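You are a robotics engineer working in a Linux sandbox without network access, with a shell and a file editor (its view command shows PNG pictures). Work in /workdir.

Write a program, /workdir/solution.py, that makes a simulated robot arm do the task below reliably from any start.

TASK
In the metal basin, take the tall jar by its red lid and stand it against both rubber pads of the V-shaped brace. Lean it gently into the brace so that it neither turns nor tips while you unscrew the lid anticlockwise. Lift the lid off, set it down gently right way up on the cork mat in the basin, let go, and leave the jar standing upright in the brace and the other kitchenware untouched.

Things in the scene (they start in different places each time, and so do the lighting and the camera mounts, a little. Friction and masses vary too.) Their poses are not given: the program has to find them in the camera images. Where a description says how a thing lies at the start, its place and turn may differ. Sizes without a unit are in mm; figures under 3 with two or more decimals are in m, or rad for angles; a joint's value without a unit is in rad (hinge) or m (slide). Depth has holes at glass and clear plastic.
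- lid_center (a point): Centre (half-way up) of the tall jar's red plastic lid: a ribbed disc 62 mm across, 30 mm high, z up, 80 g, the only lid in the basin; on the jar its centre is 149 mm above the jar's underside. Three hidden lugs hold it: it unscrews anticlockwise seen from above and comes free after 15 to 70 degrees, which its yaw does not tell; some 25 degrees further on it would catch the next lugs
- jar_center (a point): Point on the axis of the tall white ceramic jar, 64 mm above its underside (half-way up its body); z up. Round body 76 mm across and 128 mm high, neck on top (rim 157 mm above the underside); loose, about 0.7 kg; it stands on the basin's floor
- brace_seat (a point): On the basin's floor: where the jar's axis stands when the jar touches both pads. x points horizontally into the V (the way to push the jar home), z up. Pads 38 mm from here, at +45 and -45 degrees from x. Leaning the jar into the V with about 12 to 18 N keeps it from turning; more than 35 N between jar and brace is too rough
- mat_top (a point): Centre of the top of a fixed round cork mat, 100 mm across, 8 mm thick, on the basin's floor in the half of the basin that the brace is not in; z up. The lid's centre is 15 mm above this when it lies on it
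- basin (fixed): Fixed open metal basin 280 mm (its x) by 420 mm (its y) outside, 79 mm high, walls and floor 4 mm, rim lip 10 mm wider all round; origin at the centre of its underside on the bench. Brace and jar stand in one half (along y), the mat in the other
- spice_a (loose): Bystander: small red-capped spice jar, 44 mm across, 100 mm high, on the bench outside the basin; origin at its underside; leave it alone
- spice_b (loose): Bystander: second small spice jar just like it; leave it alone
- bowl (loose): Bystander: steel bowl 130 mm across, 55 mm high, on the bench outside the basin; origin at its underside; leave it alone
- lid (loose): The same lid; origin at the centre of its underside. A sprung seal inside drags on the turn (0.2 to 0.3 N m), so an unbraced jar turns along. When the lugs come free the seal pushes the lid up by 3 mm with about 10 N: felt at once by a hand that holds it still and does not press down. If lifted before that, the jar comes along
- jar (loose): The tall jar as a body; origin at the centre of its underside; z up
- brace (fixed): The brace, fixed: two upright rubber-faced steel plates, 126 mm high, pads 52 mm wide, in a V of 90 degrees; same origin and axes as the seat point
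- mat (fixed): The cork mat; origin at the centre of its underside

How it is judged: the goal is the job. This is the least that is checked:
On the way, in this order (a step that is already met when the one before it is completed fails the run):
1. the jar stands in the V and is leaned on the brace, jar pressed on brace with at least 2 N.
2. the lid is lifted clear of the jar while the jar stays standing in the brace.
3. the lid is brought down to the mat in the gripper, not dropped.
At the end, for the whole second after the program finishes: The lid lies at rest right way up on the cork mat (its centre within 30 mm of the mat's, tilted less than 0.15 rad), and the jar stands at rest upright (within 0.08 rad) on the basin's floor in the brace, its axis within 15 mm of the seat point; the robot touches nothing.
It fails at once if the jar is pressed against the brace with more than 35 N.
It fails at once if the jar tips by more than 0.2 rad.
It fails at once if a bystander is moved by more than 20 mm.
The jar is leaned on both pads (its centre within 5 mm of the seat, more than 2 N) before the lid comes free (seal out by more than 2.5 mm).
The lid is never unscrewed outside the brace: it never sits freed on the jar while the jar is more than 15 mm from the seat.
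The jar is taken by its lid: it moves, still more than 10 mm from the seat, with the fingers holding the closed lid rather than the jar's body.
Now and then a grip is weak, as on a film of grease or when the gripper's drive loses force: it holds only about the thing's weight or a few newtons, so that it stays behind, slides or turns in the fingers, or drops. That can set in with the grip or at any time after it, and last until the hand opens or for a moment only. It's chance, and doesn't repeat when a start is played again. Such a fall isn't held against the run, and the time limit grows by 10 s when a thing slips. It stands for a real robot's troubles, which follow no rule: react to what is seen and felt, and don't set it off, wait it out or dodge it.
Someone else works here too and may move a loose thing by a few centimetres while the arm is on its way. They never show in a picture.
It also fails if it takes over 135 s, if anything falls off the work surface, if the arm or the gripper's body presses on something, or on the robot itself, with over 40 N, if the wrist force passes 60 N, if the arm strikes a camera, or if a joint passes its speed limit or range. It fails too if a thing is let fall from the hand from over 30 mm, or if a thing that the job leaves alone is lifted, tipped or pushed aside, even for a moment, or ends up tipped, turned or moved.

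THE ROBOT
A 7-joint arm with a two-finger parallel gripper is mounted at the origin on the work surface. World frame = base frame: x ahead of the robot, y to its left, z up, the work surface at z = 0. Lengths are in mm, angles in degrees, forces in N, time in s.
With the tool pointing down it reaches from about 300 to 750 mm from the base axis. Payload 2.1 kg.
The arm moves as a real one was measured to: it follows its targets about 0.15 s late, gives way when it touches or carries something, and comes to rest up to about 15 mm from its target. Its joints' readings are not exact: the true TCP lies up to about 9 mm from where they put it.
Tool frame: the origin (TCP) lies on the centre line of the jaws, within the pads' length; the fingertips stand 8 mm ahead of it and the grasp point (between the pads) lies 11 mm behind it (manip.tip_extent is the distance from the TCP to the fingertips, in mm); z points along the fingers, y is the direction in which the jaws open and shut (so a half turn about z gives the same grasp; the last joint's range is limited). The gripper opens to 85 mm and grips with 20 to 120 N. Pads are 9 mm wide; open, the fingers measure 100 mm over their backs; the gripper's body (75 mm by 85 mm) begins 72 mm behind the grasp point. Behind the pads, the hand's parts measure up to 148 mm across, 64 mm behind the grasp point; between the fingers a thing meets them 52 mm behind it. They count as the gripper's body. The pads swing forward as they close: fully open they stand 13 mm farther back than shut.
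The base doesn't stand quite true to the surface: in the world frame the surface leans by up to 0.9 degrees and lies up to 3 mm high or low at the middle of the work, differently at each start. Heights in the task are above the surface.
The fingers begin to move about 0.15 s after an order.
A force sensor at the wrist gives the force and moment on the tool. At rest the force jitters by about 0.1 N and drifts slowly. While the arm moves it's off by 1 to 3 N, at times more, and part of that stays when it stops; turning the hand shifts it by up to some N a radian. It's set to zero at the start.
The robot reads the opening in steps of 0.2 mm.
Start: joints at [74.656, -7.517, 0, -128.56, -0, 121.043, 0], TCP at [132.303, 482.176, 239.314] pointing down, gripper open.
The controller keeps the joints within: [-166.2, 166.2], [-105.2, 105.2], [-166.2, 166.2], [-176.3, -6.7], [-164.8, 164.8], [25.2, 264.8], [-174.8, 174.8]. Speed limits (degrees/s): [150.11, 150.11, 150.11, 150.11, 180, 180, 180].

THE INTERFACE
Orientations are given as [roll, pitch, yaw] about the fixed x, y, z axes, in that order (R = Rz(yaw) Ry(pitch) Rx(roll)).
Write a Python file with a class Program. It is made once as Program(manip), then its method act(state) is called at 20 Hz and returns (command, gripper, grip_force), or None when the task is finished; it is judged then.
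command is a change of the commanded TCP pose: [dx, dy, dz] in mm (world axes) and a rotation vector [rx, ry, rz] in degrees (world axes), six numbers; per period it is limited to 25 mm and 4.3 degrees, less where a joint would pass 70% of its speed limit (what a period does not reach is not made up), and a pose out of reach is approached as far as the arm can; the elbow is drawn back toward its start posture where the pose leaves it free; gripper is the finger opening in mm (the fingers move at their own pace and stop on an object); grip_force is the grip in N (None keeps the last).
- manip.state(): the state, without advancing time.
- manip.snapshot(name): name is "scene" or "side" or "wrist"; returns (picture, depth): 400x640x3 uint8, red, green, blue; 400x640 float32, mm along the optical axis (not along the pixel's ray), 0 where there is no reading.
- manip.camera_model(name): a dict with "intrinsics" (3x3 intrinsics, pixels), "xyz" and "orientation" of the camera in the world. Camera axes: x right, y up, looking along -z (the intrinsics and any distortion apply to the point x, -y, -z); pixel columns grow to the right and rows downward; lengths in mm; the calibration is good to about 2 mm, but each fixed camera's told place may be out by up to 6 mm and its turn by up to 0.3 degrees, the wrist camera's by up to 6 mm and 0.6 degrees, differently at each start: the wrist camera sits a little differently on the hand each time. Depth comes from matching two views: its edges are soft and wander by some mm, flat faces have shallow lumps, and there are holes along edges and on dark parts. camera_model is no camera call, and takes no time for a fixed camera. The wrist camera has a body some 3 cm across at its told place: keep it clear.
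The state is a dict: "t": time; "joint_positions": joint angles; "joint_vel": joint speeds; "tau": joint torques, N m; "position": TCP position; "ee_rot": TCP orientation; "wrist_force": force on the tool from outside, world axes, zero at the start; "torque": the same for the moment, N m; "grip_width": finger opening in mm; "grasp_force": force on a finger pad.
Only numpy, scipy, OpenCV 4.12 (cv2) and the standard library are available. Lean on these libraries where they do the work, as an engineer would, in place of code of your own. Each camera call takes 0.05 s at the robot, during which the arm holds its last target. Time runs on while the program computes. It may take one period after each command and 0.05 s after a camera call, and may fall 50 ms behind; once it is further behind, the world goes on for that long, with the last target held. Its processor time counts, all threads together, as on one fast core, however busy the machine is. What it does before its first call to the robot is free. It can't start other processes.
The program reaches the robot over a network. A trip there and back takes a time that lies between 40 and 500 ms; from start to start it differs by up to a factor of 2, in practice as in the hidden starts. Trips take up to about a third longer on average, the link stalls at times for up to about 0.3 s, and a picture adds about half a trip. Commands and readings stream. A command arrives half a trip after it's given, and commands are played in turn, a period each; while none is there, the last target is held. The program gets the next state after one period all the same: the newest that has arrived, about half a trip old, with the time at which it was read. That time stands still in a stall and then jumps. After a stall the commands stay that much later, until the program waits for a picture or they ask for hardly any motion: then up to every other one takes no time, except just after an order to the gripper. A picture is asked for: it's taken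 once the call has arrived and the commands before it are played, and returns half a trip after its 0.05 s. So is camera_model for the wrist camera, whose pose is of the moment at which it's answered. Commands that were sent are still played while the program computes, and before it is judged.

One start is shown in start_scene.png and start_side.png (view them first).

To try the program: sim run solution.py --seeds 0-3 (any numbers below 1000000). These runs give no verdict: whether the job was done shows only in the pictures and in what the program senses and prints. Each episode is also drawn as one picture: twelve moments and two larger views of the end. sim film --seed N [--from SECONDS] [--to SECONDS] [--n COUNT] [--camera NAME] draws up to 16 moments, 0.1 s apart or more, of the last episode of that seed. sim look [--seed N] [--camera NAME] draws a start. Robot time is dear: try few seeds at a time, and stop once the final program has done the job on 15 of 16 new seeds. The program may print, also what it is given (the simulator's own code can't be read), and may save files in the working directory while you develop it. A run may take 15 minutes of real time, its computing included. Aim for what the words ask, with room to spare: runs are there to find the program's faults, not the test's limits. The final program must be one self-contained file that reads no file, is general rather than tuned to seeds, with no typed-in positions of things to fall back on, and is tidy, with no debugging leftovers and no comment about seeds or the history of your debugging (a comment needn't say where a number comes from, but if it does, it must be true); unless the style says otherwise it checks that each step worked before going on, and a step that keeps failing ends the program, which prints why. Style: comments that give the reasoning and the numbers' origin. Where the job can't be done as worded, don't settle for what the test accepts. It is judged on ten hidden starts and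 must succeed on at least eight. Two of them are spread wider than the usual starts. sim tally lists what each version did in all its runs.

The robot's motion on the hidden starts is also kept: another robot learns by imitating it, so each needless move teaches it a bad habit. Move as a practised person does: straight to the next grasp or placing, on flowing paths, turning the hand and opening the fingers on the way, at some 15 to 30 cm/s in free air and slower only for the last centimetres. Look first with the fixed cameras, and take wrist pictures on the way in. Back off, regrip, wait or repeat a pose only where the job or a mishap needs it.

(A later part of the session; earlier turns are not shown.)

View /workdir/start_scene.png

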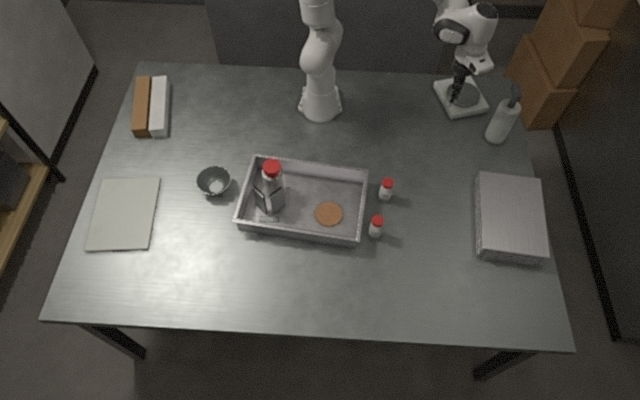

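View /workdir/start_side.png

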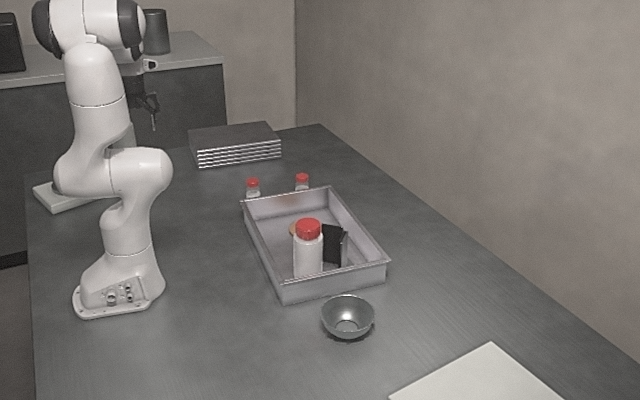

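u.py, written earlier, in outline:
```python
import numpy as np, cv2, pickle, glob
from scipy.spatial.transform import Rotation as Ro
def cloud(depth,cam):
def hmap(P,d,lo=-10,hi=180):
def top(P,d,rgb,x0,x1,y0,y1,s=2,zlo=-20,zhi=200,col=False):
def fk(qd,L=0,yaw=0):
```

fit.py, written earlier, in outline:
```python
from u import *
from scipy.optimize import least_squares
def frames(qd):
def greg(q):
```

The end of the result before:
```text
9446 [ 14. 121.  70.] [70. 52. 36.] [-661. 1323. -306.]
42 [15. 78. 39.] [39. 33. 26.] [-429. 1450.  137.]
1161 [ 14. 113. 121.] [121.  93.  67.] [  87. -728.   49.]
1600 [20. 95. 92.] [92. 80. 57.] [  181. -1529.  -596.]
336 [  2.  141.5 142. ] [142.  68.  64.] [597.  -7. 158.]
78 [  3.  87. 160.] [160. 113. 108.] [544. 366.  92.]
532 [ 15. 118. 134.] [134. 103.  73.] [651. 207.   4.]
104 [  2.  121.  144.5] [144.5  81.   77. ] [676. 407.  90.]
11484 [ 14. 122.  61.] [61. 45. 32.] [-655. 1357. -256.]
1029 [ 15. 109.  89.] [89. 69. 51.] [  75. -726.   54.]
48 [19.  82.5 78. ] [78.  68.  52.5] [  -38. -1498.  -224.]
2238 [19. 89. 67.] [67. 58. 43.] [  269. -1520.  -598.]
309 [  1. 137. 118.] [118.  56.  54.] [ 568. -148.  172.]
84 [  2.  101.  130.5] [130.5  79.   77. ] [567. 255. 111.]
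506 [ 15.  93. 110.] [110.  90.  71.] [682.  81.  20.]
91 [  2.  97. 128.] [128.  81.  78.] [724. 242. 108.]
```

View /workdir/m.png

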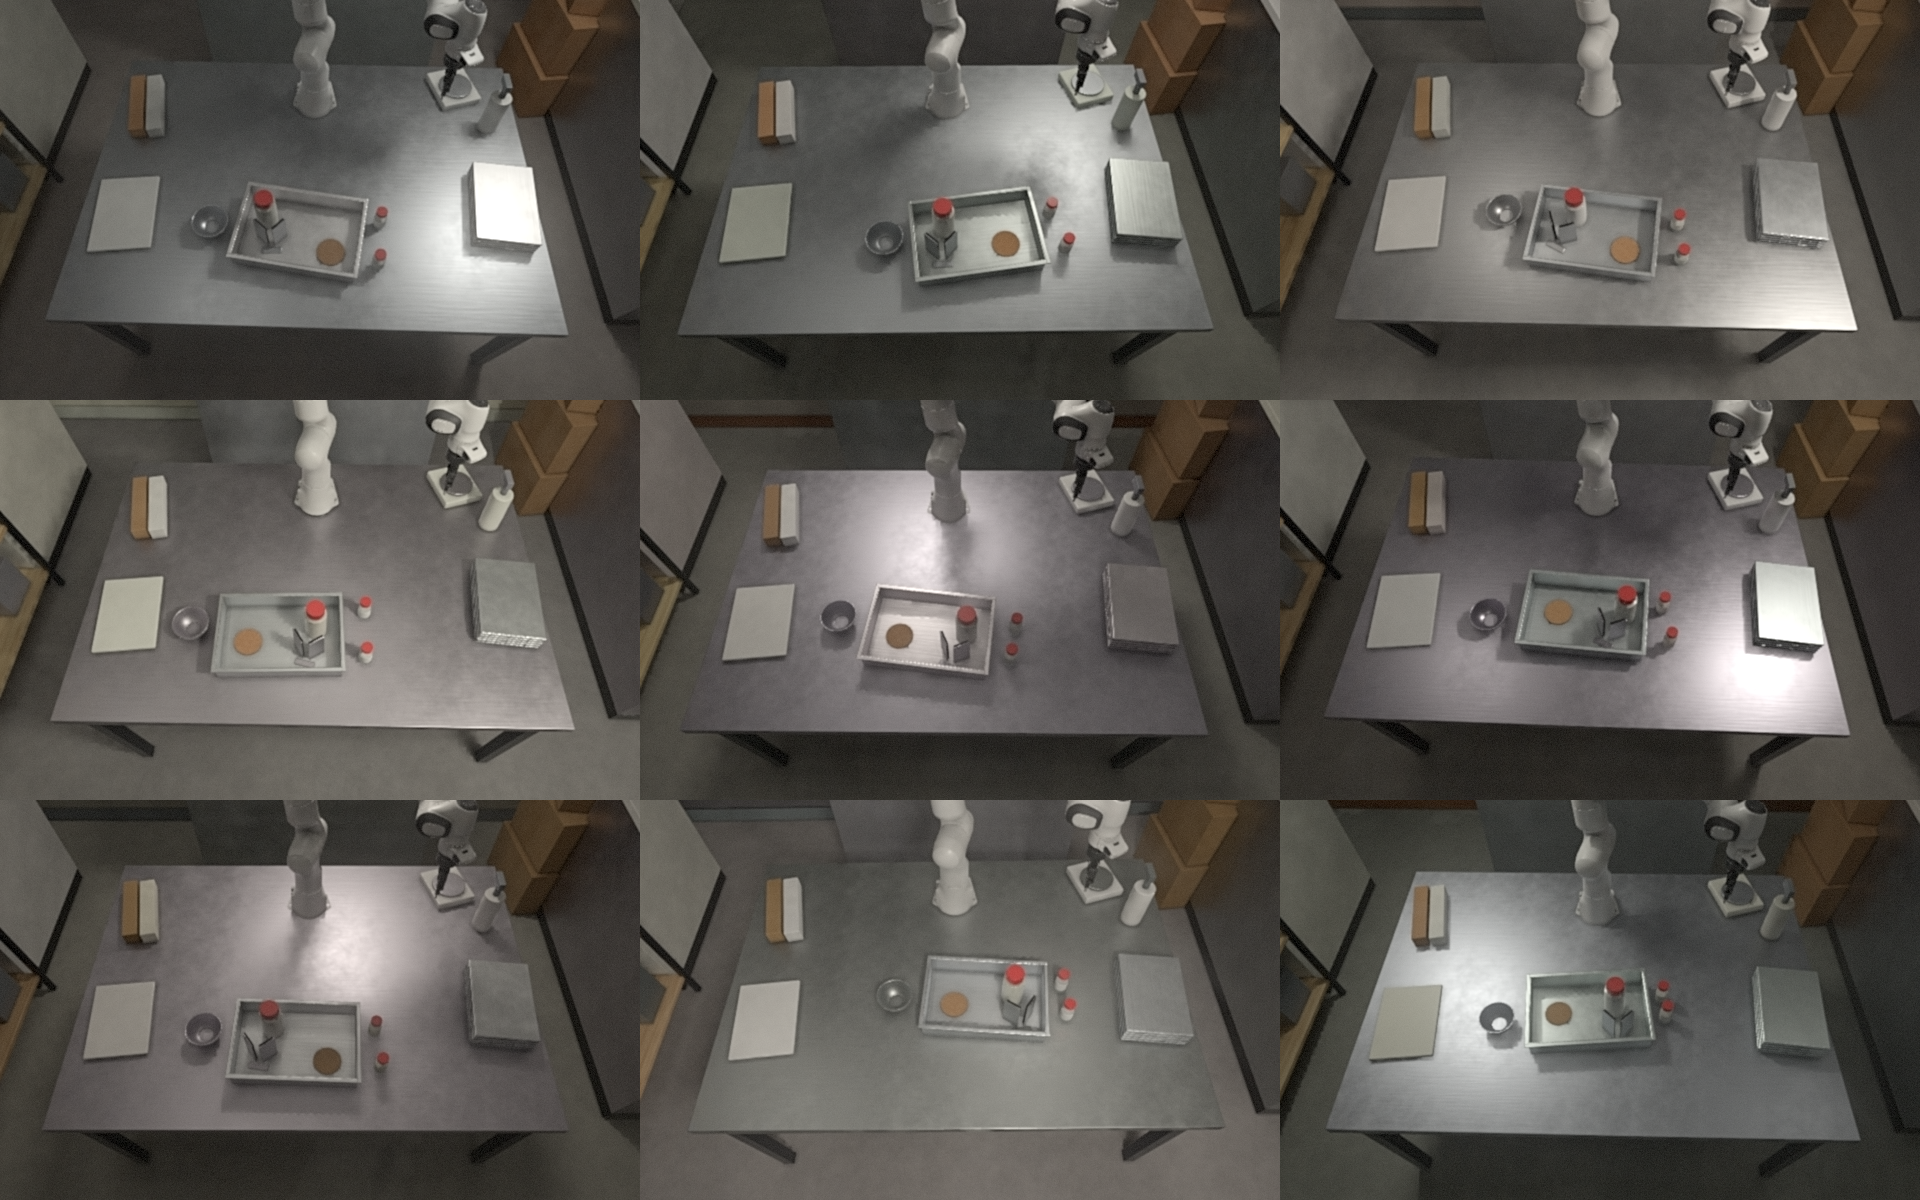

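```bash
cd /workdir; cat > part1.py <<'E'
"""Stand the tall jar in the V brace, unscrew its lid and lay the lid on the cork mat.

The scene camera gives the rough layout. One wrist picture on the way in places lid
and brace relative to the fingers. From there on the job is done by feel.
Units: mm, degrees, N, N m, s.
"""
from collections import deque, namedtuple

import cv2
import numpy as np
from scipy.interpolate import BSpline
from scipy.optimize import least_squares
from scipy.spatial.transform import Rotation

# Sizes from the task description.
LID_RADIUS, LID_HEIGHT = 31.0, 30.0
LID_TOP = 164.0           # over the floor, on the jar: centre at 149 plus half its height
JAR_RADIUS = 38.0
PAD_WIDTH, PAD_HEIGHT = 52.0, 126.0
FLOOR = 4.0               # the basin's floor over the bench
MAT_RADIUS, MAT_THICKNESS = 50.0, 8.0
PLATE_THICKNESS = 10.0    # rubber and steel together, measured in wrist pictures

UP = np.array([0.0, 0.0, 1.0])
Brace = namedtuple("Brace", "seat yaw")


class Failure(Exception):
    """The job cannot go on; the message says why."""


def euler(angles):
    return Rotation.from_euler("xyz", angles, degrees=True)


def heading(yaw):
    return np.array([np.cos(np.radians(yaw)), np.sin(np.radians(yaw)), 0.0])


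def wrap(angle):
    return (angle + 180.0) % 360.0 - 180.0


# ---------------------------------------------------------------- perception

class View:
    """A picture with the world point behind each of its pixels."""

    def __init__(self, picture, depth, intrinsics, origin, rotation):
        rows, cols = np.indices(depth.shape, dtype=np.float32)
        focal, cx, cy = intrinsics[0, 0], intrinsics[0, 2], intrinsics[1, 2]
        rays = np.dstack([(cols - cx) / focal, (cy - rows) / focal, -np.ones_like(rows)])
        self.rays = rays.astype(np.float32) @ rotation.as_matrix().T.astype(np.float32)
        self.origin, self.valid = origin, depth > 0
        self.points = self.rays * depth[..., None] + origin.astype(np.float32)
        hue, saturation, _ = cv2.split(cv2.cvtColor(cv2.blur(picture, (3, 3)), cv2.COLOR_RGB2HSV))
        # In the pictures the lid's hue is about 2 and the cork's about 15 (of 180);
        # their saturation is 90 or more, that of steel and bench far less.
        self.red = (saturation > 70) & ((hue < 8) | (hue > 170))
        self.cork = (saturation > 60) & (hue >= 9) & (hue <= 23)

    def near(self, centre, radius):
        dx, dy = self.points[..., 0] - centre[0], self.points[..., 1] - centre[1]
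        return self.valid & (dx * dx + dy * dy < radius * radius)

    def on_level(self, mask, z):
        """Where the rays of these pixels meet the level z. Colour edges are sharper than depth edges."""
        rays = self.rays[mask]
        return (self.origin + rays * ((z - self.origin[2]) / rays[:, 2:]))[:, :2].astype(np.float32)


def blobs(mask, least):
    count, labels, stats, _ = cv2.connectedComponentsWithStats(mask.astype(np.uint8))
    return [labels == i for i in range(1, count) if stats[i, cv2.CC_STAT_AREA] >= least]


def thin(points, most):
    return points[::len(points) // most + 1].astype(float)


def fit_circle(xy, radius):
    """Centre of the circle of known radius through the outline of these points."""
    hull = cv2.convexHull(np.ascontiguousarray(xy, dtype=np.float32))[:, 0].astype(float)
    return least_squares(lambda c: np.linalg.norm(hull - c, axis=1) - radius,
                         (hull.min(0) + hull.max(0)) / 2, loss="soft_l1", f_scale=0.5).x


def find_lid(view, lowest, highest):
    """Centre of the top of the red lid, if it is seen between these heights, else None.

    The spice jars' red caps are told from it by their size (44 across against 62).
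    """
    z = view.points[..., 2]
    found = []
    for blob in blobs(view.red, 100):
        seen = blob & view.valid
        if seen.sum() < 80:
            continue
        top = np.percentile(z[seen], 70)
        # Depth noise grows with range: about 1 % of it covers the flat top.
        band = max(2.5, 0.008 * (view.origin[2] - top))
        face = seen & (np.abs(z - top) < band)
        top = float(np.median(z[face]))
        if not lowest < top < highest:
            continue
        xy = view.on_level(face, top)
        radius = cv2.minEnclosingCircle(xy)[1]
        if abs(radius - LID_RADIUS) < 6.0:
            found.append((face.sum(), np.append(fit_circle(xy, LID_RADIUS), top)))
    return max(found, key=lambda f: f[0])[1] if found else None


def find_mat(view, around, floor):
    """Centre of the top of the cork mat within a basin's length of `around`, or None."""
    top = floor + MAT_THICKNESS
    low = view.near(around, 420.0) & (view.points[..., 2] < top + 25.0)
    for blob in sorted(blobs(view.cork & low, 100), key=np.sum, reverse=True):
        centre, radius = cv2.minEnclosingCircle(view.on_level(blob, top))
        if abs(radius - MAT_RADIUS) < 12.0:
            return np.append(centre, top)
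    return None


def plate_distance(xy, seat, yaw):
    """Distance of points from the nearer of the brace's two plates, seen from above."""
    ahead, left = (xy - seat) @ heading(yaw)[:2], np.abs((xy - seat) @ heading(yaw + 90.0)[:2])
    depth = np.abs((ahead + left) / np.sqrt(2) - JAR_RADIUS - PLATE_THICKNESS / 2) - PLATE_THICKNESS / 2
    along = np.abs(ahead - left) / np.sqrt(2) - PAD_WIDTH / 2
    return np.hypot(np.maximum(depth, 0.0), np.maximum(along, 0.0))


def find_brace(view, lid, floor, guess=None):
    """The brace near the jar, or None. With a guess, only its neighbourhood is searched."""
    # Near the jar only the plates rise over the basin's rim (75 over its floor) and are not red.
    height = view.points[..., 2] - floor
    mask = view.near(lid, 200.0) & ~view.near(lid, JAR_RADIUS + 4.0) & (height > 88.0) & (height < PAD_HEIGHT + 12.0)
    mask &= cv2.dilate(view.red.astype(np.uint8), np.ones((5, 5), np.uint8)) == 0
    xy = view.points[mask][:, :2]
    if guess is not None:
        xy = xy[plate_distance(xy, guess.seat[:2], guess.yaw) < 25.0]
    if len(xy) < 40:
        return None
    # Match the V's outline against a plan of the points at every yaw, then polish the best match.
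    cell, half, reach = 3.0, 25, 95
    plan = np.zeros((2 * reach + 1, 2 * reach + 1), np.float32)
    plan[tuple(np.round((xy - lid[:2]) / cell + reach).astype(int).T)] = 1.0
    grid = (np.indices((2 * half + 1, 2 * half + 1)).reshape(2, -1).T - half) * cell
    yaws = np.arange(-180.0, 180.0, 8.0) if guess is None else guess.yaw + np.arange(-16.0, 17.0, 4.0)
    matches = []
    for yaw in yaws:
        outline = np.exp(-(plate_distance(grid, 0.0, yaw) / cell) ** 2).reshape(2 * half + 1, -1)
        _, score, _, (col, row) = cv2.minMaxLoc(cv2.matchTemplate(plan, outline.astype(np.float32), cv2.TM_CCORR))
        matches.append((score, *(lid[:2] + (np.array([row, col]) + half - reach) * cell), yaw))
    rough = np.array(max(matches)[1:])
    xy = thin(xy[plate_distance(xy, rough[:2], rough[2]) < 8.0], 1200)
    x, y, yaw = least_squares(lambda b: plate_distance(xy, b[:2], b[2]), rough, loss="cauchy", f_scale=1.0).x
    # One plate alone would fit in two ways: both must have been seen.
    on_plate = xy[plate_distance(xy, [x, y], yaw) < 2.0]
    on_left = np.sum((on_plate - [x, y]) @ heading(yaw + 90.0)[:2] > 0.0)
    if min(on_left, len(on_plate) - on_left) < max(8, 0.05 * len(on_plate)):
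        return None
    return Brace(np.array([x, y, floor]), wrap(yaw))


def survey(picture, depth, camera):
    """Lid, brace and mat as a fixed camera sees them, or None if one of them is not found."""
    origin, rotation = camera["xyz"], euler(camera["orientation"])
    view = View(picture, depth, camera["intrinsics"], origin, rotation)
    lid = find_lid(view, LID_TOP - 35.0, LID_TOP + 45.0)
    if lid is None:
        return None
    # The depth's scale is out by up to about 1.5 %; the bench around the jar, at z = 0, puts it right.
    z = view.points[..., 2]
    bench = np.median(z[view.near(lid, 350.0) & (np.abs(z) < 40.0)])
    view = View(picture, depth * np.float32(origin[2] / (origin[2] - bench)), camera["intrinsics"], origin, rotation)
    lid = find_lid(view, LID_TOP - 20.0, LID_TOP + 25.0)
    if lid is None:
        return None
    brace, mat = find_brace(view, lid, FLOOR), find_mat(view, lid, FLOOR)
    return None if brace is None or mat is None else (lid, brace, mat)


def finger_offset(points):
    """How far the open fingers appear from where they are, given a wrist picture's points in the tool frame.

    That is the error of the camera's told mount. It can be 6 mm, and the pads are only 9 wide.
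    """
    x, y, z = points.T
    offsets = []
    for side in (-1.0, 1.0):
        finger = (np.abs(x) < 20.0) & (np.abs(side * y - 48.0) < 18.0) & (z > -45.0) & (z < 10.0)
        shank = finger & (z > -35.0) & (z < -18.0)
        if shank.sum() < 100:
            raise Failure("the wrist camera does not see the fingers")
        # The pad's inner face, 42.5 from the centre line; its edge toward the camera, 4.5 from it.
        face = np.percentile(side * y[shank], 8)
        edge = np.percentile(x[shank & (side * y < face + 1.5)], 5)
        # The open fingertips stand 5 behind the TCP (8 ahead when shut, less 13 of swing).
        tip = np.percentile(z[finger & (x < edge + 1.5) & (side * y < face + 6.0)], 99.5)
        offsets.append([edge + 4.5, side * (face - 42.5), tip + 5.0])
    return np.mean(offsets, axis=0)
E
cat > t1.py <<'E'
from u import *
import time
exec(open('part1.py').read())
np.set_printoptions(precision=1,suppress=True,linewidth=200)
for f in sorted(glob.glob('data/p_*')):
    d=pickle.load(open(f,'rb')); t=time.time(); print(survey(*d['scene'][0],d['scene'][1]),time.time()-t)
    print('side',survey(*d['side'][0],d['side'][1]))
    (rgb,dep),cam=d['wrist']; st=d['state']; Rt=euler(st['ee_rot'])
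    v=View(rgb,dep,cam['intrinsics'],Rt.inv().apply(cam['xyz']-st['position']),Rt.inv()*euler(cam['orientation'])); print(finger_offset(v.points[v.valid]))
for f in sorted(glob.glob('data/e1_*')):
    log,pics=pickle.load(open(f,'rb')); S=survey(*pics[1][1],pics[1][2]); print(S)
    for k in (2,3,4,5,8):
        n,(rgb,dep),cam,st,a,st2=pics[k]; Rt=euler(st2['ee_rot']); t=time.time()
        o=Rt.inv().apply(cam['xyz']-st2['position'])
        v=View(rgb,dep,cam['intrinsics'],o,Rt.inv()*euler(cam['orientation'])); off=finger_offset(v.points[v.valid])
        v=View(rgb,dep,cam['intrinsics'],st2['position']+Rt.apply(o-off),euler(cam['orientation']))
        lid=find_lid(v,140,200); print(off,lid,find_brace(v,lid,lid[2]-164,S[1]),time.time()-t)
E
python3 t1.py
```

```text
(array([596.1,  -6.1, 164.5]), Brace(seat=array([655.7, -17.1,   4. ]), yaw=np.float64(4.2580114063365215)), array([654.6, 206.1,  12. ])) 0.061594486236572266
side (array([581.1, -30.1, 162.2]), Brace(seat=array([645.8, -28.6,   4. ]), yaw=np.float64(4.5355890047108005)), array([635.7, 188.1,  12. ]))
[ 3.2  4.7 -2.5]
(array([ 561.4, -153.1,  165.5]), Brace(seat=array([ 601.9, -131.3,    4. ]), yaw=np.float64(4.61427706376503)), array([677.9,  81.6,  12. ])) 0.051035165786743164
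side None
[ 3.9 -1.3 -4. ]
(array([613.9,   4.9, 164.5]), Brace(seat=array([670.8,  -9.9,   4. ]), yaw=np.float64(-13.165945702589198)), array([ 665.3, -230.2,   12. ]))
[ 0.4  0.3 -4.7] [615.3  -0.2 167.5] Brace(seat=array([675. , -18.9,   3.5]), yaw=np.float64(-15.79464088480077)) 0.03566408157348633
[ 0.5  0.4 -4.5] [612.9   1.2 167.4] Brace(seat=array([673.1, -18.9,   3.4]), yaw=np.float64(-15.307085460327244)) 0.039140939712524414
[ 0.5  0.4 -4.2] [612.1   1.8 167.8] Brace(seat=array([671.6, -18.3,   3.8]), yaw=np.float64(-15.456066638982236)) 0.0433049201965332
[ 0.5  0.4 -4.4] [613.5   2.  167.5] Brace(seat=array([673. , -17.1,   3.5]), yaw=np.float64(-16.28336761335271)) 0.04424476623535156
[ 0.5  0.4 -4.5] [612.9   1.1 167.6] Brace(seat=array([673.2, -18.8,   3.6]), yaw=np.float64(-15.895369161527583)) 0.03490161895751953
(array([572.5, -61.1, 163.2]), Brace(seat=array([617.8, -97.1,   4. ]), yaw=np.float64(-25.291776951121278)), array([690. , 117.6,  12. ]))
[ 5.1 -0.2 -1.7] [567.2 -79.  166.9] Brace(seat=array([ 619.3, -113.6,    2.9]), yaw=np.float64(-28.768767506824105)) 0.030863046646118164
[ 5.  -0.3 -1.1] [567.1 -77.8 167.2] Brace(seat=array([ 618.8, -112.2,    3.2]), yaw=np.float64(-29.60927353644692)) 0.03341484069824219
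[ 5.1 -0.3 -1.4] [566.2 -77.  166.9] Brace(seat=array([ 618.2, -111.6,    2.9]), yaw=np.float64(-29.90341364849695)) 0.039826154708862305
[ 5.  -0.2 -0.9] [568.8 -77.5 167.6] Brace(seat=array([ 618.7, -111.7,    3.6]), yaw=np.float64(-29.339984742824782)) 0.04405570030212402
[ 5.1 -0.3 -1.5] [567.3 -76.7 166.9] Brace(seat=array([ 618.8, -111.5,    2.9]), yaw=np.float64(-28.89263925013799)) 0.036620140075683594
```

```bash
cd /workdir; cat > part2.py <<'E'


# ---------------------------------------------------------------- the arm

PERIOD = 0.05
# The arm's geometry as modified Denavit-Hartenberg rows (a, d, alpha); with the
# last length it reproduces the reported TCP from the reported joints.
LINKS = [(0, 333, 0), (0, 0, -90), (0, 316, 90), (82.5, 0, 90), (-82.5, 384, -90), (0, 0, 90), (88, 0, 90)]
TOOL_LENGTH = 290.4
JOINT_STIFFNESS = np.array([40.0, 54.0, 50.0, 42.0, 35.0, 21.0, 15.0])    # N m/rad
TCP_STIFFNESS = np.array([250.0, 250.0, 250.0, 2.0, 2.0, 2.0])           # N/m, N m/rad
JOINT_FRICTION = np.array([0.85, 0.9, 0.8, 1.0, 0.8, 0.88, 0.5])           # N m
ELBOW_RETURN = 0.04
TO_SI = np.array([1e-3] * 3 + [np.pi / 180.0] * 3)


def jacobian(joints):
    """TCP velocity and spin per joint speed, in SI units."""
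    frame, frames = np.eye(4), []
    for (a, d, alpha), q in zip(LINKS, np.radians(joints)):
        ca, sa, c, s = np.cos(np.radians(alpha)), np.sin(np.radians(alpha)), np.cos(q), np.sin(q)
        frame = frame @ [[c, -s, 0, a], [s * ca, c * ca, -sa, -sa * d], [s * sa, c * sa, ca, ca * d], [0, 0, 0, 1]]
        frames.append(frame)
    axes, origins = np.array(frames)[:, :3, 2], np.array(frames)[:, :3, 3]
    tcp = origins[-1] + TOOL_LENGTH * axes[-1]
    return np.vstack([np.cross(axes, tcp - origins).T / 1000.0, axes.T])


def pointing_down(yaw):
    return euler([180.0, 0.0, yaw])


def timed_path(corners, speed, slow=None, accel=450.0):
    """One point per period along a smooth curve through the first and last corner, cutting the others."""
    corners = np.array(corners, dtype=float)
    degree = min(2, len(corners) - 1)
    knots = np.r_[[0.0] * degree, np.linspace(0.0, 1.0, len(corners) - degree + 1), [1.0] * degree]
    curve = BSpline(knots, corners, degree)(np.linspace(0.0, 1.0, 300))
    steps = np.linalg.norm(np.diff(curve, axis=0), axis=1) + 1e-9
    done = np.cumsum(steps) - steps / 2
    left = steps.sum() - done
    limit = np.minimum(speed, np.sqrt(2 * accel * np.minimum(done, left)))
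    if slow is not None:
        distance, creep = slow
        limit = np.minimum(limit, np.sqrt(creep ** 2 + 2 * accel * np.maximum(left - distance, 0.0)))
    times = np.r_[0.0, np.cumsum(steps / limit)]
    ticks = np.linspace(0.0, times[-1], int(np.ceil(times[-1] / PERIOD)) + 1)[1:]
    return np.column_stack([np.interp(ticks, times, curve[:, i]) for i in range(3)])


def ease(share):
    share = np.clip(share, 0.0, 1.0)
    return share * share * (3.0 - 2.0 * share)


class Arm:
    """Turns a wanted pose and force into commands for a soft arm with sticky joints."""

    def __init__(self, state):
        self.state = state
        self.goal, self.yaw = state["position"].copy(), state["ee_rot"][2]
        self.force = np.zeros(3)
        self.opening, self.grip = 85.0, 80.0
        self.trim = np.zeros(6)
        self.sliding = np.zeros(7)
        self.last_goal = np.r_[self.goal, 0.0, 0.0, self.yaw]
        self.sent = (self.goal.copy(), euler(state["ee_rot"]))
        self.recent = deque([state], maxlen=4)

    def sense(self, state):
        self.state = state
        if state["t"] > self.recent[-1]["t"]:
            self.recent.append(state)

    def mean(self, key):
        return np.mean([state[key] for state in self.recent], axis=0)

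    @property
    def position(self):
        return self.state["position"]

    def tilt_error(self):
        return np.degrees(np.cross(euler(self.state["ee_rot"]).apply(UP), -UP))[:2]

    def command(self):
        joints = self.state["joint_positions"]
        J = jacobian(joints)
        goal = np.r_[self.goal, 0.0, 0.0, self.yaw]
        inverse = np.linalg.pinv(J)
        elbow = (np.eye(7) - inverse @ J)[:, 2] * -np.radians(joints[2]) * ELBOW_RETURN
        travel = np.degrees(inverse @ ((goal - self.last_goal) * TO_SI) + elbow)
        self.last_goal = goal
        self.sliding = np.clip(self.sliding + np.clip(travel / 0.1, -0.4, 0.4), -1.0, 1.0)
        stiffness = np.diag(JOINT_STIFFNESS) + J.T @ np.diag(TCP_STIFFNESS) @ J
        torque = J[:3].T @ self.force + JOINT_FRICTION * self.sliding
        lead = J @ np.linalg.solve(stiffness, torque) / TO_SI + self.trim
        position = self.goal + lead[:3]
        rotation = Rotation.from_rotvec(lead[3:], degrees=True) * pointing_down(self.yaw)
        shift = position - self.sent[0]
        turn = (rotation * self.sent[1].inv()).as_rotvec(degrees=True)
        shift *= min(1.0, 22.0 / (np.linalg.norm(shift) + 1e-9))
        turn *= min(1.0, 4.0 / (np.linalg.norm(turn) + 1e-9))
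        self.sent = (self.sent[0] + shift, Rotation.from_rotvec(turn, degrees=True) * self.sent[1])
        return np.r_[shift, turn], self.opening, self.grip

    def anchor(self):
        """Take the place where the arm has come to rest as the goal, without changing the command."""
        error = self.goal - self.position
        self.trim[:3] += error
        self.goal = self.goal - error
        self.last_goal[:3] -= error
E
cat > part3.py <<'E'


class Program:
    def __init__(self, manip):
        self.manip = manip
        self.arm = Arm(manip.state())
        self.script = self.job()

    def act(self, state):
        self.arm.sense(state)
        try:
            next(self.script)
        except StopIteration:
            return None
        except Failure as failure:
            print("Stopped:", failure)
            return None
        return self.arm.command()

    def wait(self, seconds):
        for _ in range(round(seconds / PERIOD)):
            yield

    def move(self, corners, speed, yaw=None, slow=None):
        arm = self.arm
        path = timed_path([arm.goal, *corners], speed, slow)
        start, turn = arm.yaw, 0.0 if yaw is None else yaw - arm.yaw
        for i, point in enumerate(path, 1):
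            arm.goal, arm.yaw = point, start + turn * ease(i / (0.85 * len(path)))
            yield

    def ramp(self, force, seconds):
        start, n = self.arm.force.copy(), round(seconds / PERIOD)
        for i in range(1, n + 1):
            self.arm.force = start + (np.array(force) - start) * ease(i / n)
            yield

    def look(self):
        picture, depth = self.manip.snapshot("wrist")
        self.arm.sense(self.manip.state())
        intrinsics, origin, rotation = self.mount
        if self.mount_error is None:
            view = View(picture, depth, intrinsics, origin, rotation)
            self.mount_error = finger_offset(view.points[view.valid])
        hand = euler(self.arm.state["ee_rot"])
        return View(picture, depth, intrinsics, self.arm.position + hand.apply(origin - self.mount_error), hand * rotation)

    def job(self):
        arm, manip = self.arm, self.manip
        camera = manip.camera_model("wrist")
        to_hand = euler(arm.state["ee_rot"]).inv()
        self.mount = camera["intrinsics"], to_hand.apply(camera["xyz"] - arm.position), to_hand * euler(camera["orientation"])
        self.mount_error = None
        lid, brace, mat = survey(*manip.snapshot("scene"), manip.camera_model("scene"))
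        yield from self.move([lid + 150 * UP, lid + 55 * UP], 280, brace.yaw + 60)
        yield from self.wait(0.3)
        view = self.look()
        arm.anchor()
        lid = find_lid(view, 150, 190)
        b2 = find_brace(view, lid, lid[2] - LID_TOP, brace)
        mat = mat + b2.seat - brace.seat
        brace = b2
        print(lid, brace, mat, self.mount_error)
        yield from self.move([lid + 25 * UP, lid + 5 * UP, lid - 22 * UP], 120, slow=(30, 60))
        yield from self.wait(0.2)
        arm.opening = 0
        yield from self.wait(1.2)
        view = self.look()
        l2 = find_lid(view, 150, 190)
        print("in hand", euler(arm.state["ee_rot"]).inv().apply(l2 - arm.position), arm.state["grip_width"])
        arm.anchor()
        seat = brace.seat + (LID_TOP * UP) + arm.position - l2
        u = heading(brace.yaw)
        yield from self.ramp([0, 0, 7.6], 0.6)
        yield from self.move([arm.goal + 10 * UP], 40)
        yield from self.wait(1.0)
        yield from self.move([seat - 25 * u + 10 * UP, seat - 4 * u + 10 * UP], 40)
        yield from self.wait(1.0)
        yield from self.move([seat - 4 * u], 30)
        yield from self.wait(1.0)
        yield from self.ramp([0, 0, 0], 0.6)
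        yield from self.wait(1.0)
        yield from self.move([seat], 30)
        yield from self.ramp(8 * u, 1.0)
        yield from self.wait(1.0)
        yield from self.ramp(14 * u, 1.0)
        for _ in range(50):
            f = -arm.mean("wrist_force")
            arm.force = arm.force + 0.03 * (14 * u - f)
            yield
        self.look()
        z0, y0 = arm.position[2], arm.yaw
        while arm.yaw < y0 + 85 and arm.position[2] < z0 + 2:
            arm.yaw += 0.6
            yield
        yield from self.wait(1.2)
        self.look()
        yield from self.ramp([0, 0, 0.8], 1.0)
        yield from self.wait(1.0)
        self.look()
        arm.anchor()
        yield from self.move([arm.goal + 45 * UP], 40)
        yield from self.wait(1.0)
        self.look()
        place = mat + (LID_HEIGHT - 22) * UP
        yield from self.move([np.r_[place[:2], arm.goal[2]], place + 60 * UP, place - 3 * UP], 200, slow=(20, 25))
        yield from self.wait(1.0)
        self.look()
        arm.opening = 80
        yield from self.wait(0.7)
        yield from self.move([arm.goal + 90 * UP], 200)
        yield from self.wait(0.5)
        self.look()
E
cat > devtail.py <<'E'


import pickle as _pk, time as _tm
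np.set_printoptions(precision=2, suppress=True, linewidth=200)
_Base = Program
class _M:
    def __init__(s, m, pics): s.m, s.pics = m, pics; s.tip_extent = m.tip_extent
    def state(s): return s.m.state()
    def camera_model(s, n):
        c = s.m.camera_model(n); s.pics.append(('model', n, c, s.m.state())); return c
    def snapshot(s, n):
        r = s.m.snapshot(n); s.pics.append(('pic', n, r, s.m.state())); return r
class Program(_Base):
    def __init__(s, m):
        s._log, s._pics = [], []
        super().__init__(_M(m, s._pics))
    def _save(s):
        name = '/workdir/data/r_%d.pkl' % _tm.time_ns()
        _pk.dump((s._log, s._pics), open(name, 'wb')); print(name)
    def act(s, st):
        try: r = super().act(st)
        except Exception:
            s._save(); raise
        a = s.arm; g, names = s.script, []
        while g is not None and getattr(g, 'gi_frame', None) is not None:
            names.append(g.gi_code.co_name); g = g.gi_yieldfrom
        s._log.append(dict(st=st, goal=a.goal.copy(), yaw=a.yaw, force=a.force.copy(), trim=a.trim.copy(), sliding=a.sliding.copy(),
                           sp=a.sent[0].copy(), sr=a.sent[1].as_matrix(), opening=a.opening, where='/'.join(names)))
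        if r is None or (len(s._log) == 2400): s._save()
        return r
E
cat > mk.sh <<'E'
cat part1.py part2.py part3.py > solution.py; cat solution.py devtail.py > dev.py
E
cat > pl.py <<'E'
from u import *
import sys
def load(a):
    fs=sorted(glob.glob('data/r_*')); return pickle.load(open(fs[int(a)] if len(a)<5 else glob.glob('data/r_*%s*'%a)[0],'rb'))
if __name__=='__main__':
    log,pics=load(sys.argv[1]); t0=float(sys.argv[2]) if len(sys.argv)>2 else 0; t1=float(sys.argv[3]) if len(sys.argv)>3 else 999
    log=[l for l in log if t0<=l['st']['t']<=t1]
    S=lambda k:np.array([l['st'][k] for l in log]); G=lambda k:np.array([l[k] for l in log]); t=S('t')
    w=None
    for l in log:
        if l['where']!=w: w=l['where']; print('%.2f'%l['st']['t'],w)
    R=Ro.from_euler('xyz',S('ee_rot'),degrees=True); tilt=np.degrees(np.cross([0,0,-1],R.apply([0,0,1])))[:,:2]
    P=S('position'); c=np.median(P,0); cl=lambda a,k=0,w=40:np.clip(a,c[k]-w,c[k]+w)
    plot([('x,goal',t,cl(np.c_[P[:,0],G('goal')[:,0]],0,70)),('y',t,cl(np.c_[P[:,1],G('goal')[:,1]],1)),('z',t,cl(np.c_[P[:,2],G('goal')[:,2]],2,20)),('goal-pos',t,np.clip(G('goal')-P,-10,10)),('tilt',t,tilt),('yaw',t,np.c_[S('ee_rot')[:,2],G('yaw')]),
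      ('F',t,S('wrist_force')),('Fcmd',t,-G('force')),('M',t,S('torque')),('width,gf',t,np.c_[S('grip_width'),S('grasp_force')])],sys.argv[4] if len(sys.argv)>4 else 'm.png',1600,150)
E
sh mk.sh; sim run dev.py --seeds 2-3
```

```text
seed 2: ran (43.8 s, 0.12 s of it while the program computed)
  peaks (forces smoothed over 0.04 s; joint_speed as a share of its limit): {'wrist_N': 19.23, 'joint_speed': 0.23}
  printed:
    [567.13 -77.09 167.67] Brace(seat=array([ 617.48, -112.61,    3.67]), yaw=np.float64(-28.45644983185798)) [690.6  100.8   11.67] [ 5.11 -0.27 -1.39]
    in hand [  0.14   0.09 -16.94] 58.800000000000004
    /workdir/data/r_1799213610845248907.pkl
seed 3: ran (42.13 s, 0.2 s of it while the program computed)
  peaks (forces smoothed over 0.04 s; joint_speed as a share of its limit): {'wrist_N': 18.69, 'joint_speed': 0.23}
  printed:
    [613.66   1.2  173.22] Brace(seat=array([672.74, -18.81,   9.22]), yaw=np.float64(-14.71174946202683)) [ 665.32 -238.09   17.22] [ 0.52  0.4  -3.79]
    in hand [  0.22  -0.38 -18.34] 59.01
    /workdir/data/r_1799213606337802006.pkl
seed 2 drawn, picture: /workdir/pics/film_6_2.png
seed 3 drawn, picture: /workdir/pics/film_6_3.png
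2 run
```

```bash
cd /workdir; python3 pl.py 10845248907 3 99 m.png; python3 pl.py 06337802006 3 99 m1.png >/dev/null
```

View /workdir/pics/film_6_2.png

View /workdir/m.png

View /workdir/m1.png

```text
3.02 job/move
4.08 job/wait
4.35 job/move
6.17 job/wait
7.55 job/ramp
8.87 job/move
9.22 job/wait
10.21 job/move
11.78 job/wait
12.78 job/move
13.18 job/wait
14.18 job/ramp
14.78 job/wait
15.77 job/move
15.97 job/ramp
16.96 job/wait
17.98 job/ramp
18.97 job
27.37 job/wait
28.56 job/ramp
30.30 job/wait
31.29 job/move
33.17 job/wait
34.18 job/move
37.82 job/wait
40.22 job/move
41.10 job/wait
41.62
```

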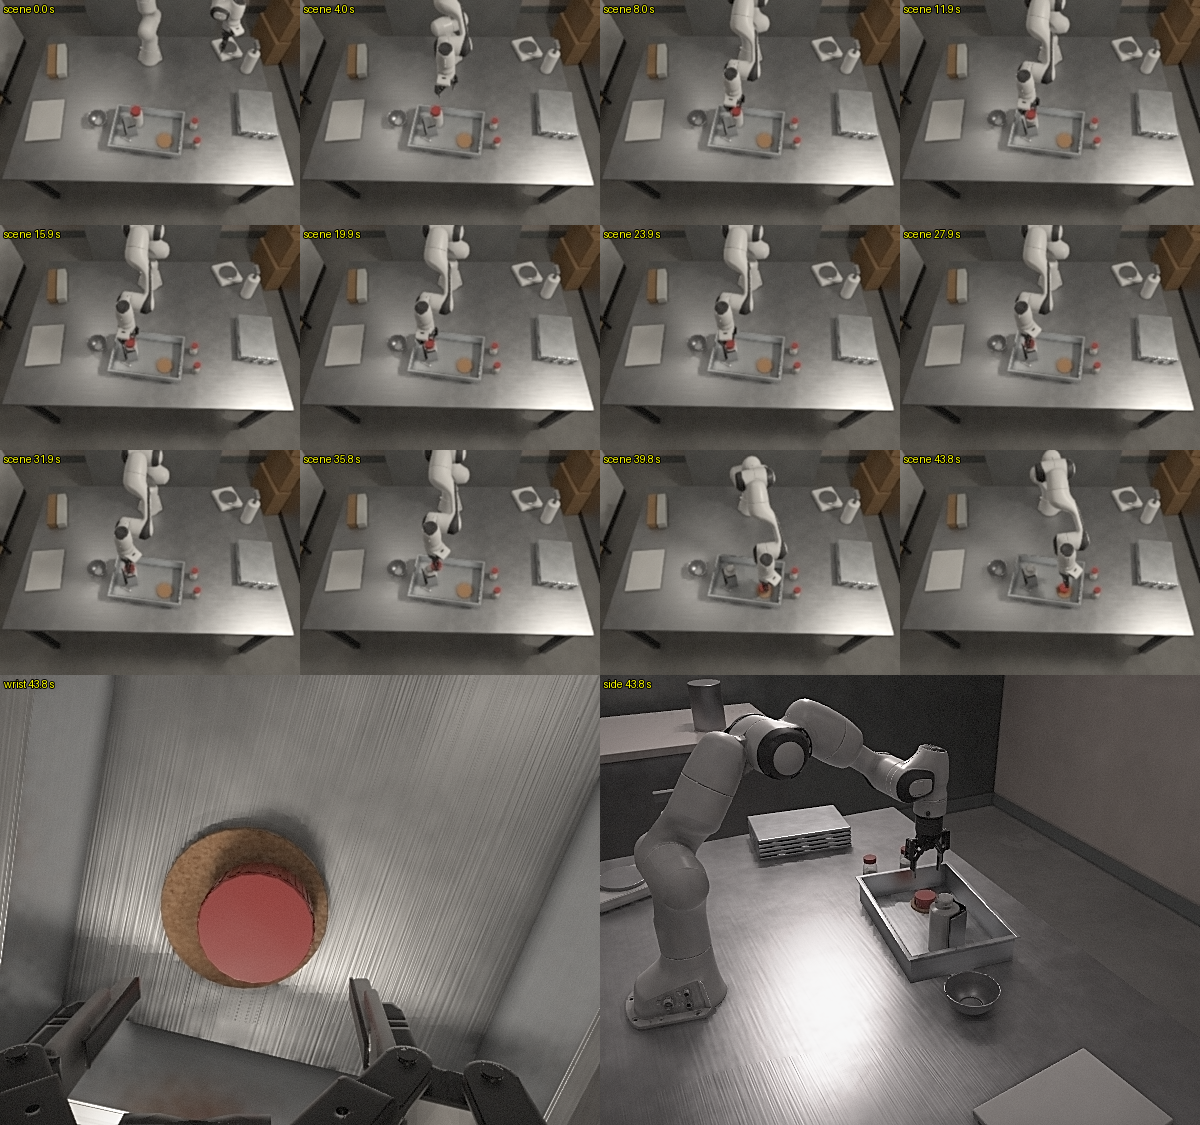

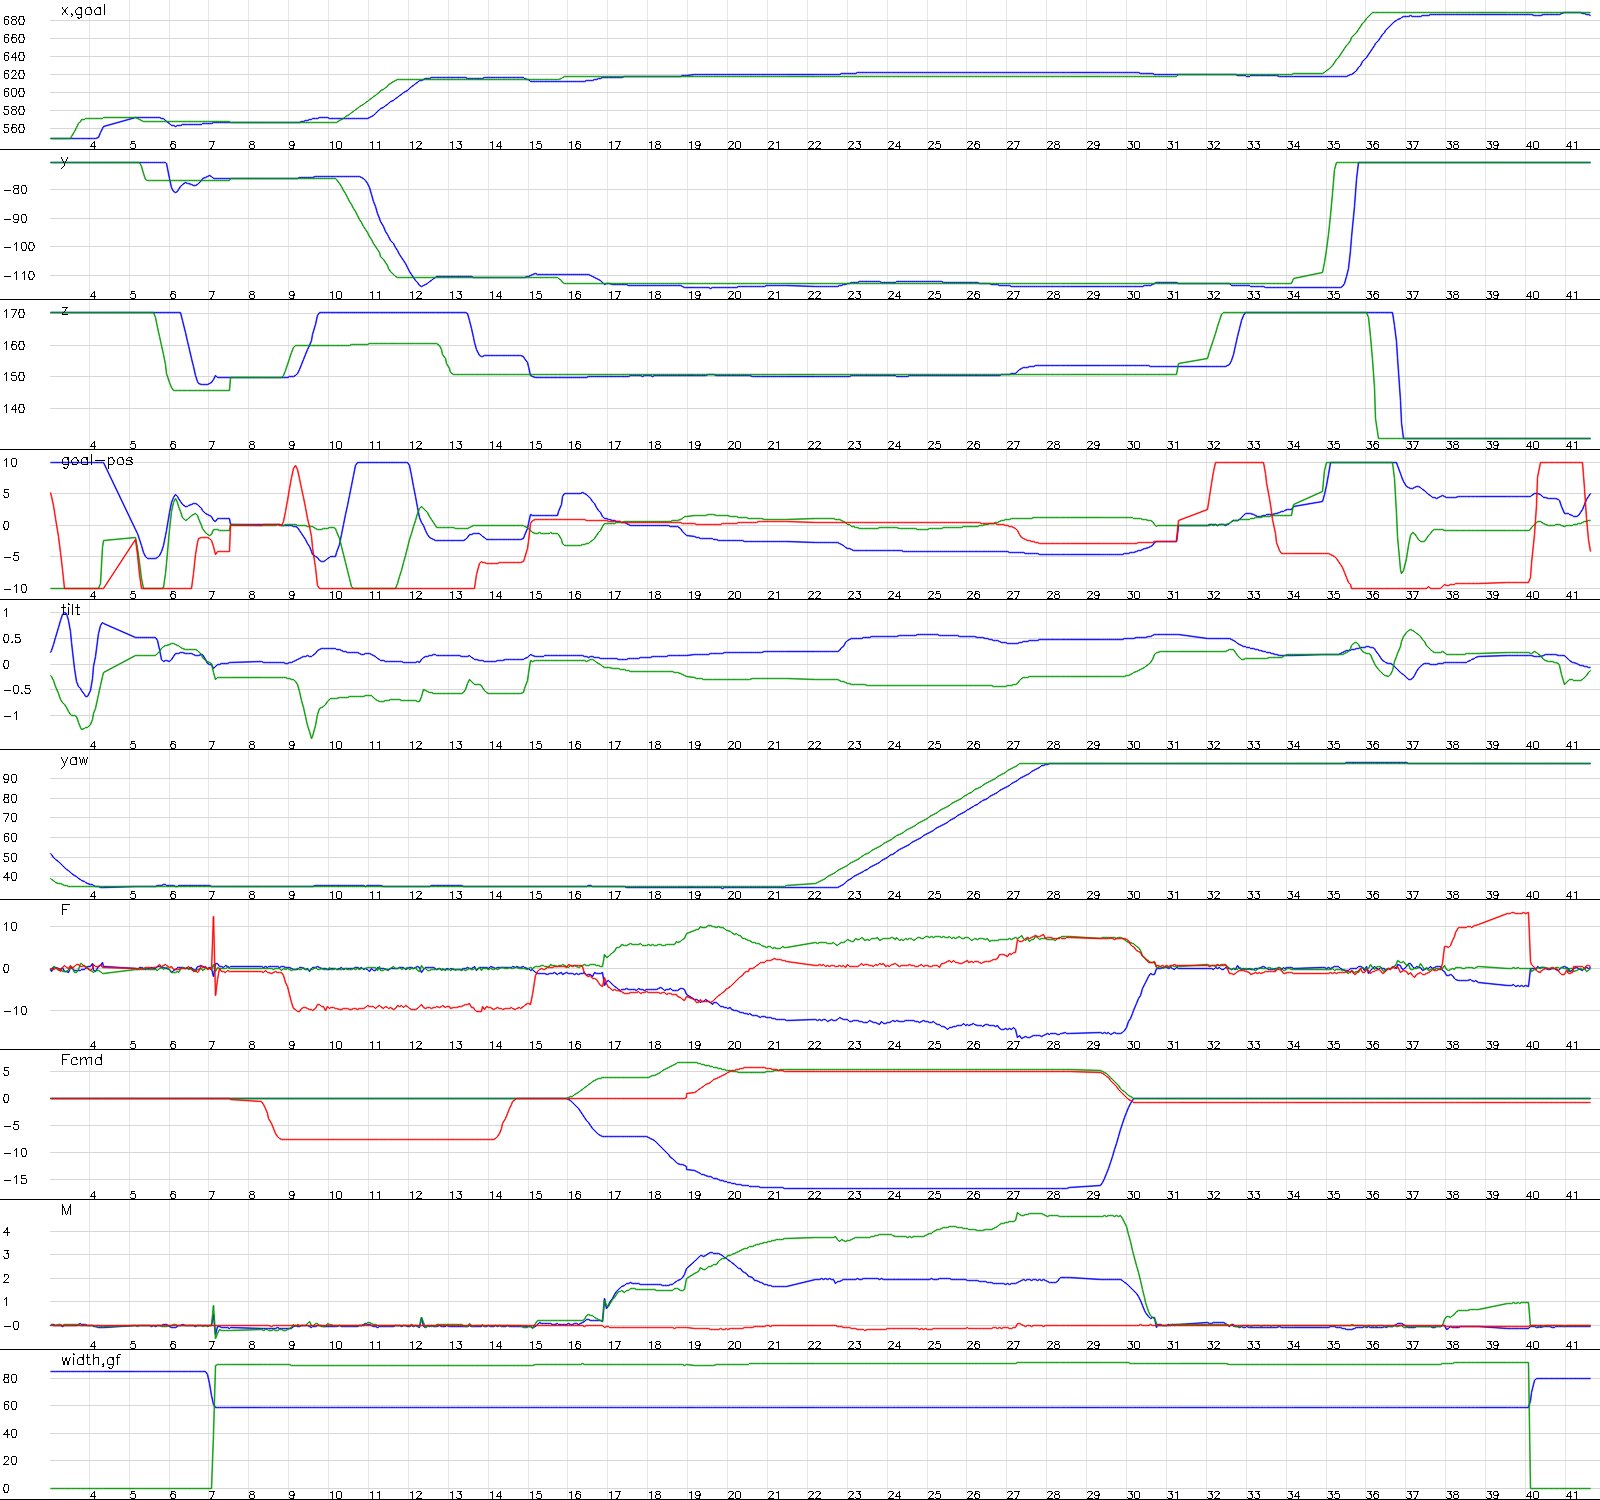

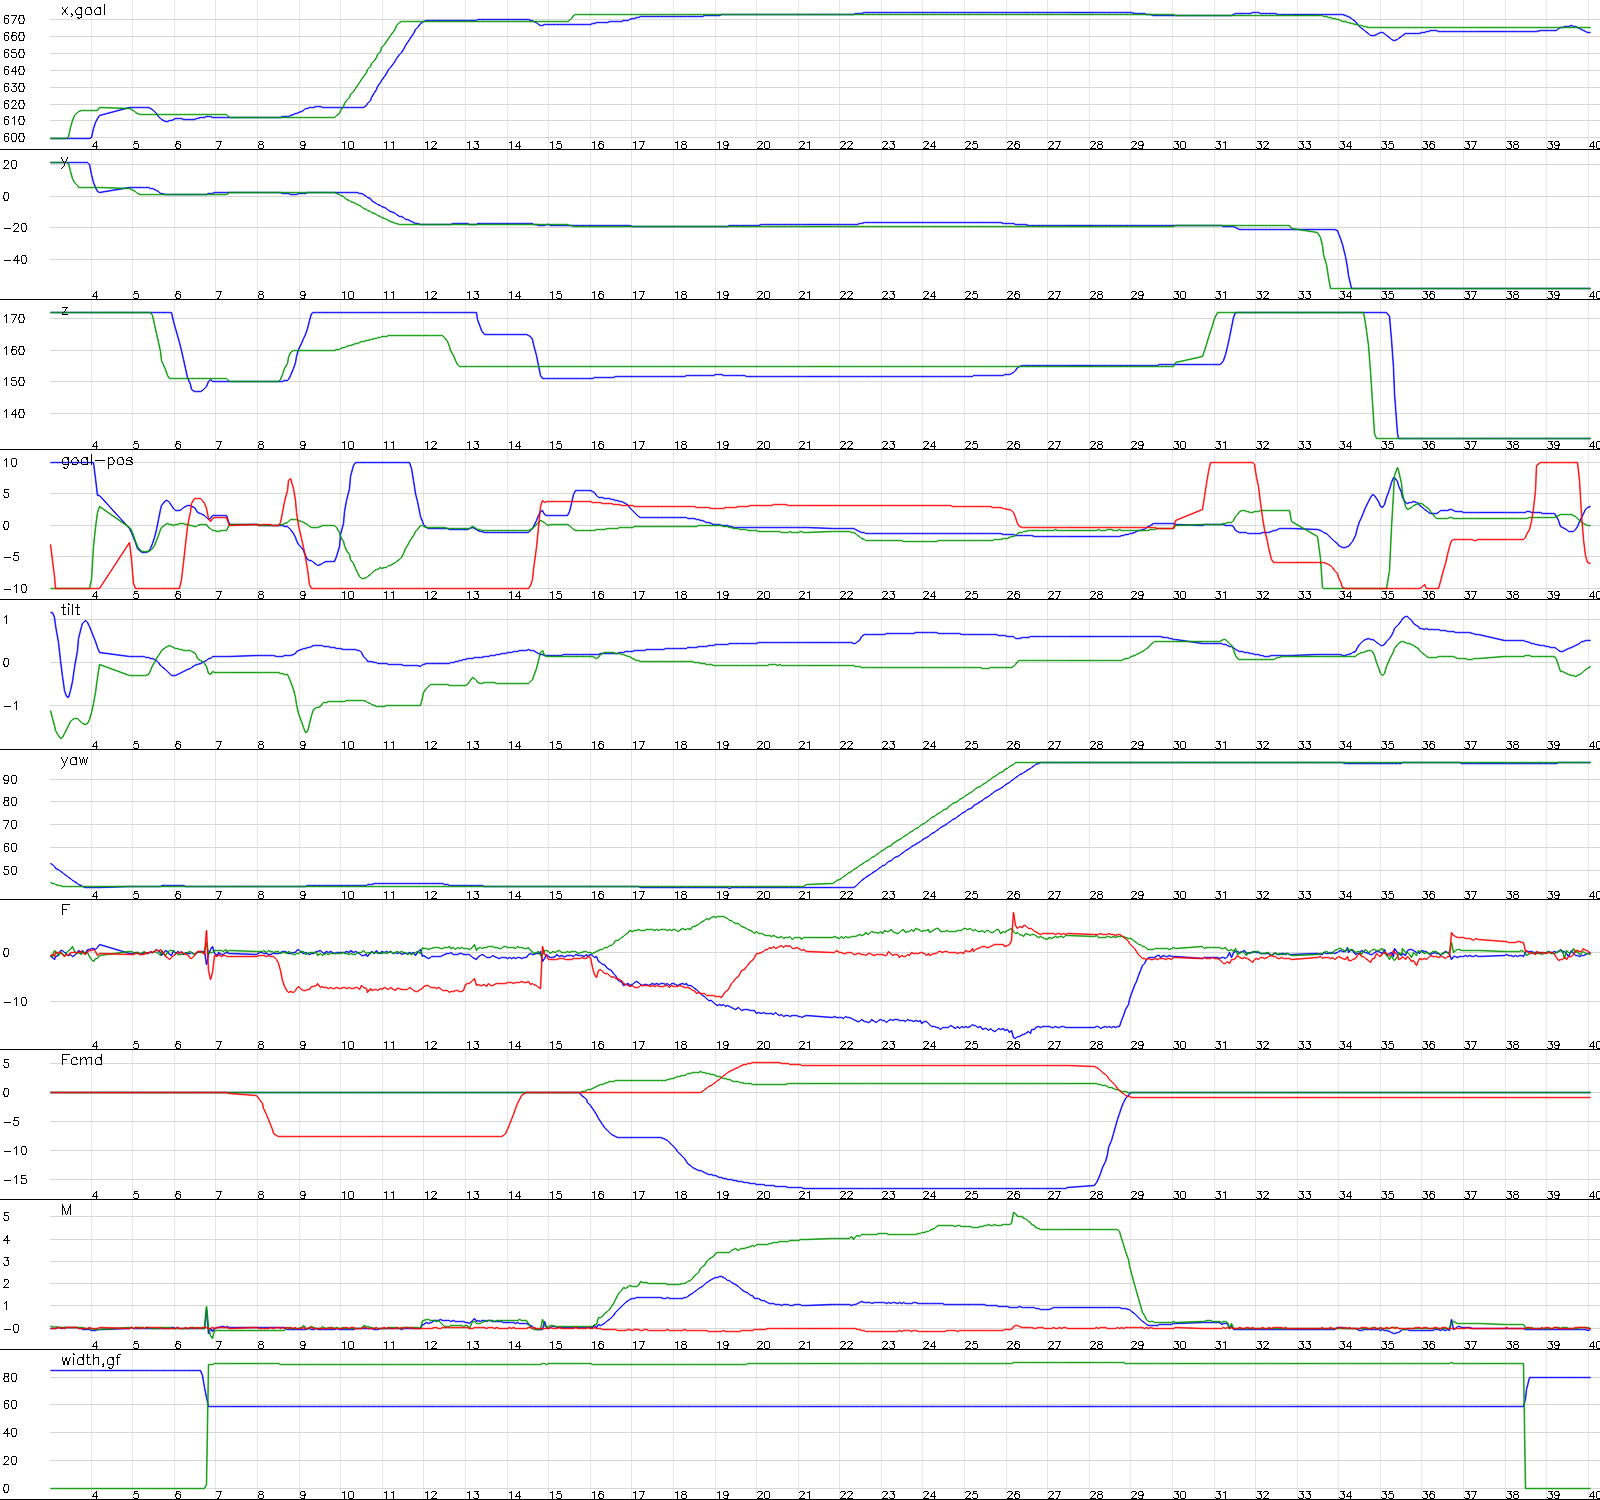

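```bash
cd /workdir; cat > fit2.py <<'E'
from fit import *
from pl import load
def conv(log):
    if isinstance(log[0],dict): return [(l['st'],l['sp'],l['sr']) for l in log]
    R0=Ro.from_euler('xyz',log[0][0]['ee_rot'],degrees=True); y0=log[0][0]['ee_rot'][2]
    return [(st,p,(Ro.from_euler('z',y-y0,degrees=True)*R0).as_matrix()) for st,p,y,g in log if st['t']<29]
def ik2(log,alpha,first):
    q=q0.copy(); p0,R0,_=fk(q0,L); out=[]; ps=first['position']; Rs=Ro.from_euler('xyz',first['ee_rot'],degrees=True).as_matrix()
    for st,p,R_ in log:
        Rd=R_@Rs.T@R0; pd=p-ps+p0
        for i in range(3):
            pp,R,J=fk(q,L); J[:3]/=1e3; e=np.r_[(pd-pp)/1e3,Ro.from_matrix(Rd@R.T).as_rotvec()]
            Jp=np.linalg.pinv(J); q=q+np.degrees(Jp@e)
            if i==0: q=q+(np.eye(7)-Jp@J)[:,2]*(-q[2])*alpha
        out.append(q)
    return np.array(out)
if __name__=='__main__':
  D=[conv(pickle.load(open(f,'rb'))[0]) for f in sorted(glob.glob('data/e1_*')+glob.glob('data/r_*'))]
  for alpha in (.036,.04,.044):
      A=[];b=[]
      for r,log in enumerate(D):
        Qd=ik2(log,alpha,log[0][0]); P=np.array([l[1] for l in log]); lag=8
        for k in range(100,len(log)):
            st=log[k][0]; q=st['joint_positions']; v=np.radians(st['joint_vel'])
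            if np.ptp(P[k-14:k+1],axis=0).max()>.8 or np.abs(log[k][2]-log[k-14][2]).max()>.004 or st['t']-log[k-10][0]['t']>.7: continue
            e=np.radians(Qd[k-lag]-q); _,_,J=fk(q,L); J[:3]/=1e3
            A.append(np.c_[np.diag(e),J[:3].T@J[:3]@e,J[3:].T@J[3:]@e,greg(q)]); b.append(st['tau'])
      A=np.array(A);b=np.array(b)
      for rows in ([0,1,2,3,4,5,6],[1,3,5]):
        A_=A[:,rows].reshape(-1,A.shape[2]); b_=b[:,rows].ravel()
        x=np.linalg.lstsq(A_,b_,rcond=1e-7)[0]; print(alpha,len(A),(A_@x-b_).reshape(-1,len(rows)).std(0).round(3),x[:9].round(1))
E
python3 fit2.py
```

```text
0.036 370 [0.654 0.511 0.652 0.714 0.295 0.455 0.056] [ 17.7  65.1  55.8  28.2  51.9  16.6  13.5 404.6   7.9]
0.036 370 [0.375 0.569 0.364] [ -0.   54.2  -0.   18.1   0.   33.    0.  531.4 -28.6]
0.04 370 [0.671 0.509 0.724 0.71  0.316 0.441 0.052] [ 11.4  64.2  33.6  29.1  49.7  17.3  13.8 399.9   6.4]
0.04 370 [0.376 0.569 0.363] [ -0.   54.3  -0.   18.    0.   33.    0.  531.1 -28.7]
0.044 370 [0.683 0.514 0.775 0.709 0.325 0.438 0.052] [  8.5  63.8  22.3  29.4  44.8  17.7  13.5 396.4   5.9]
0.044 370 [0.377 0.57  0.363] [ -0.   54.2   0.   17.8   0.   33.1  -0.  530.6 -28.7]
```

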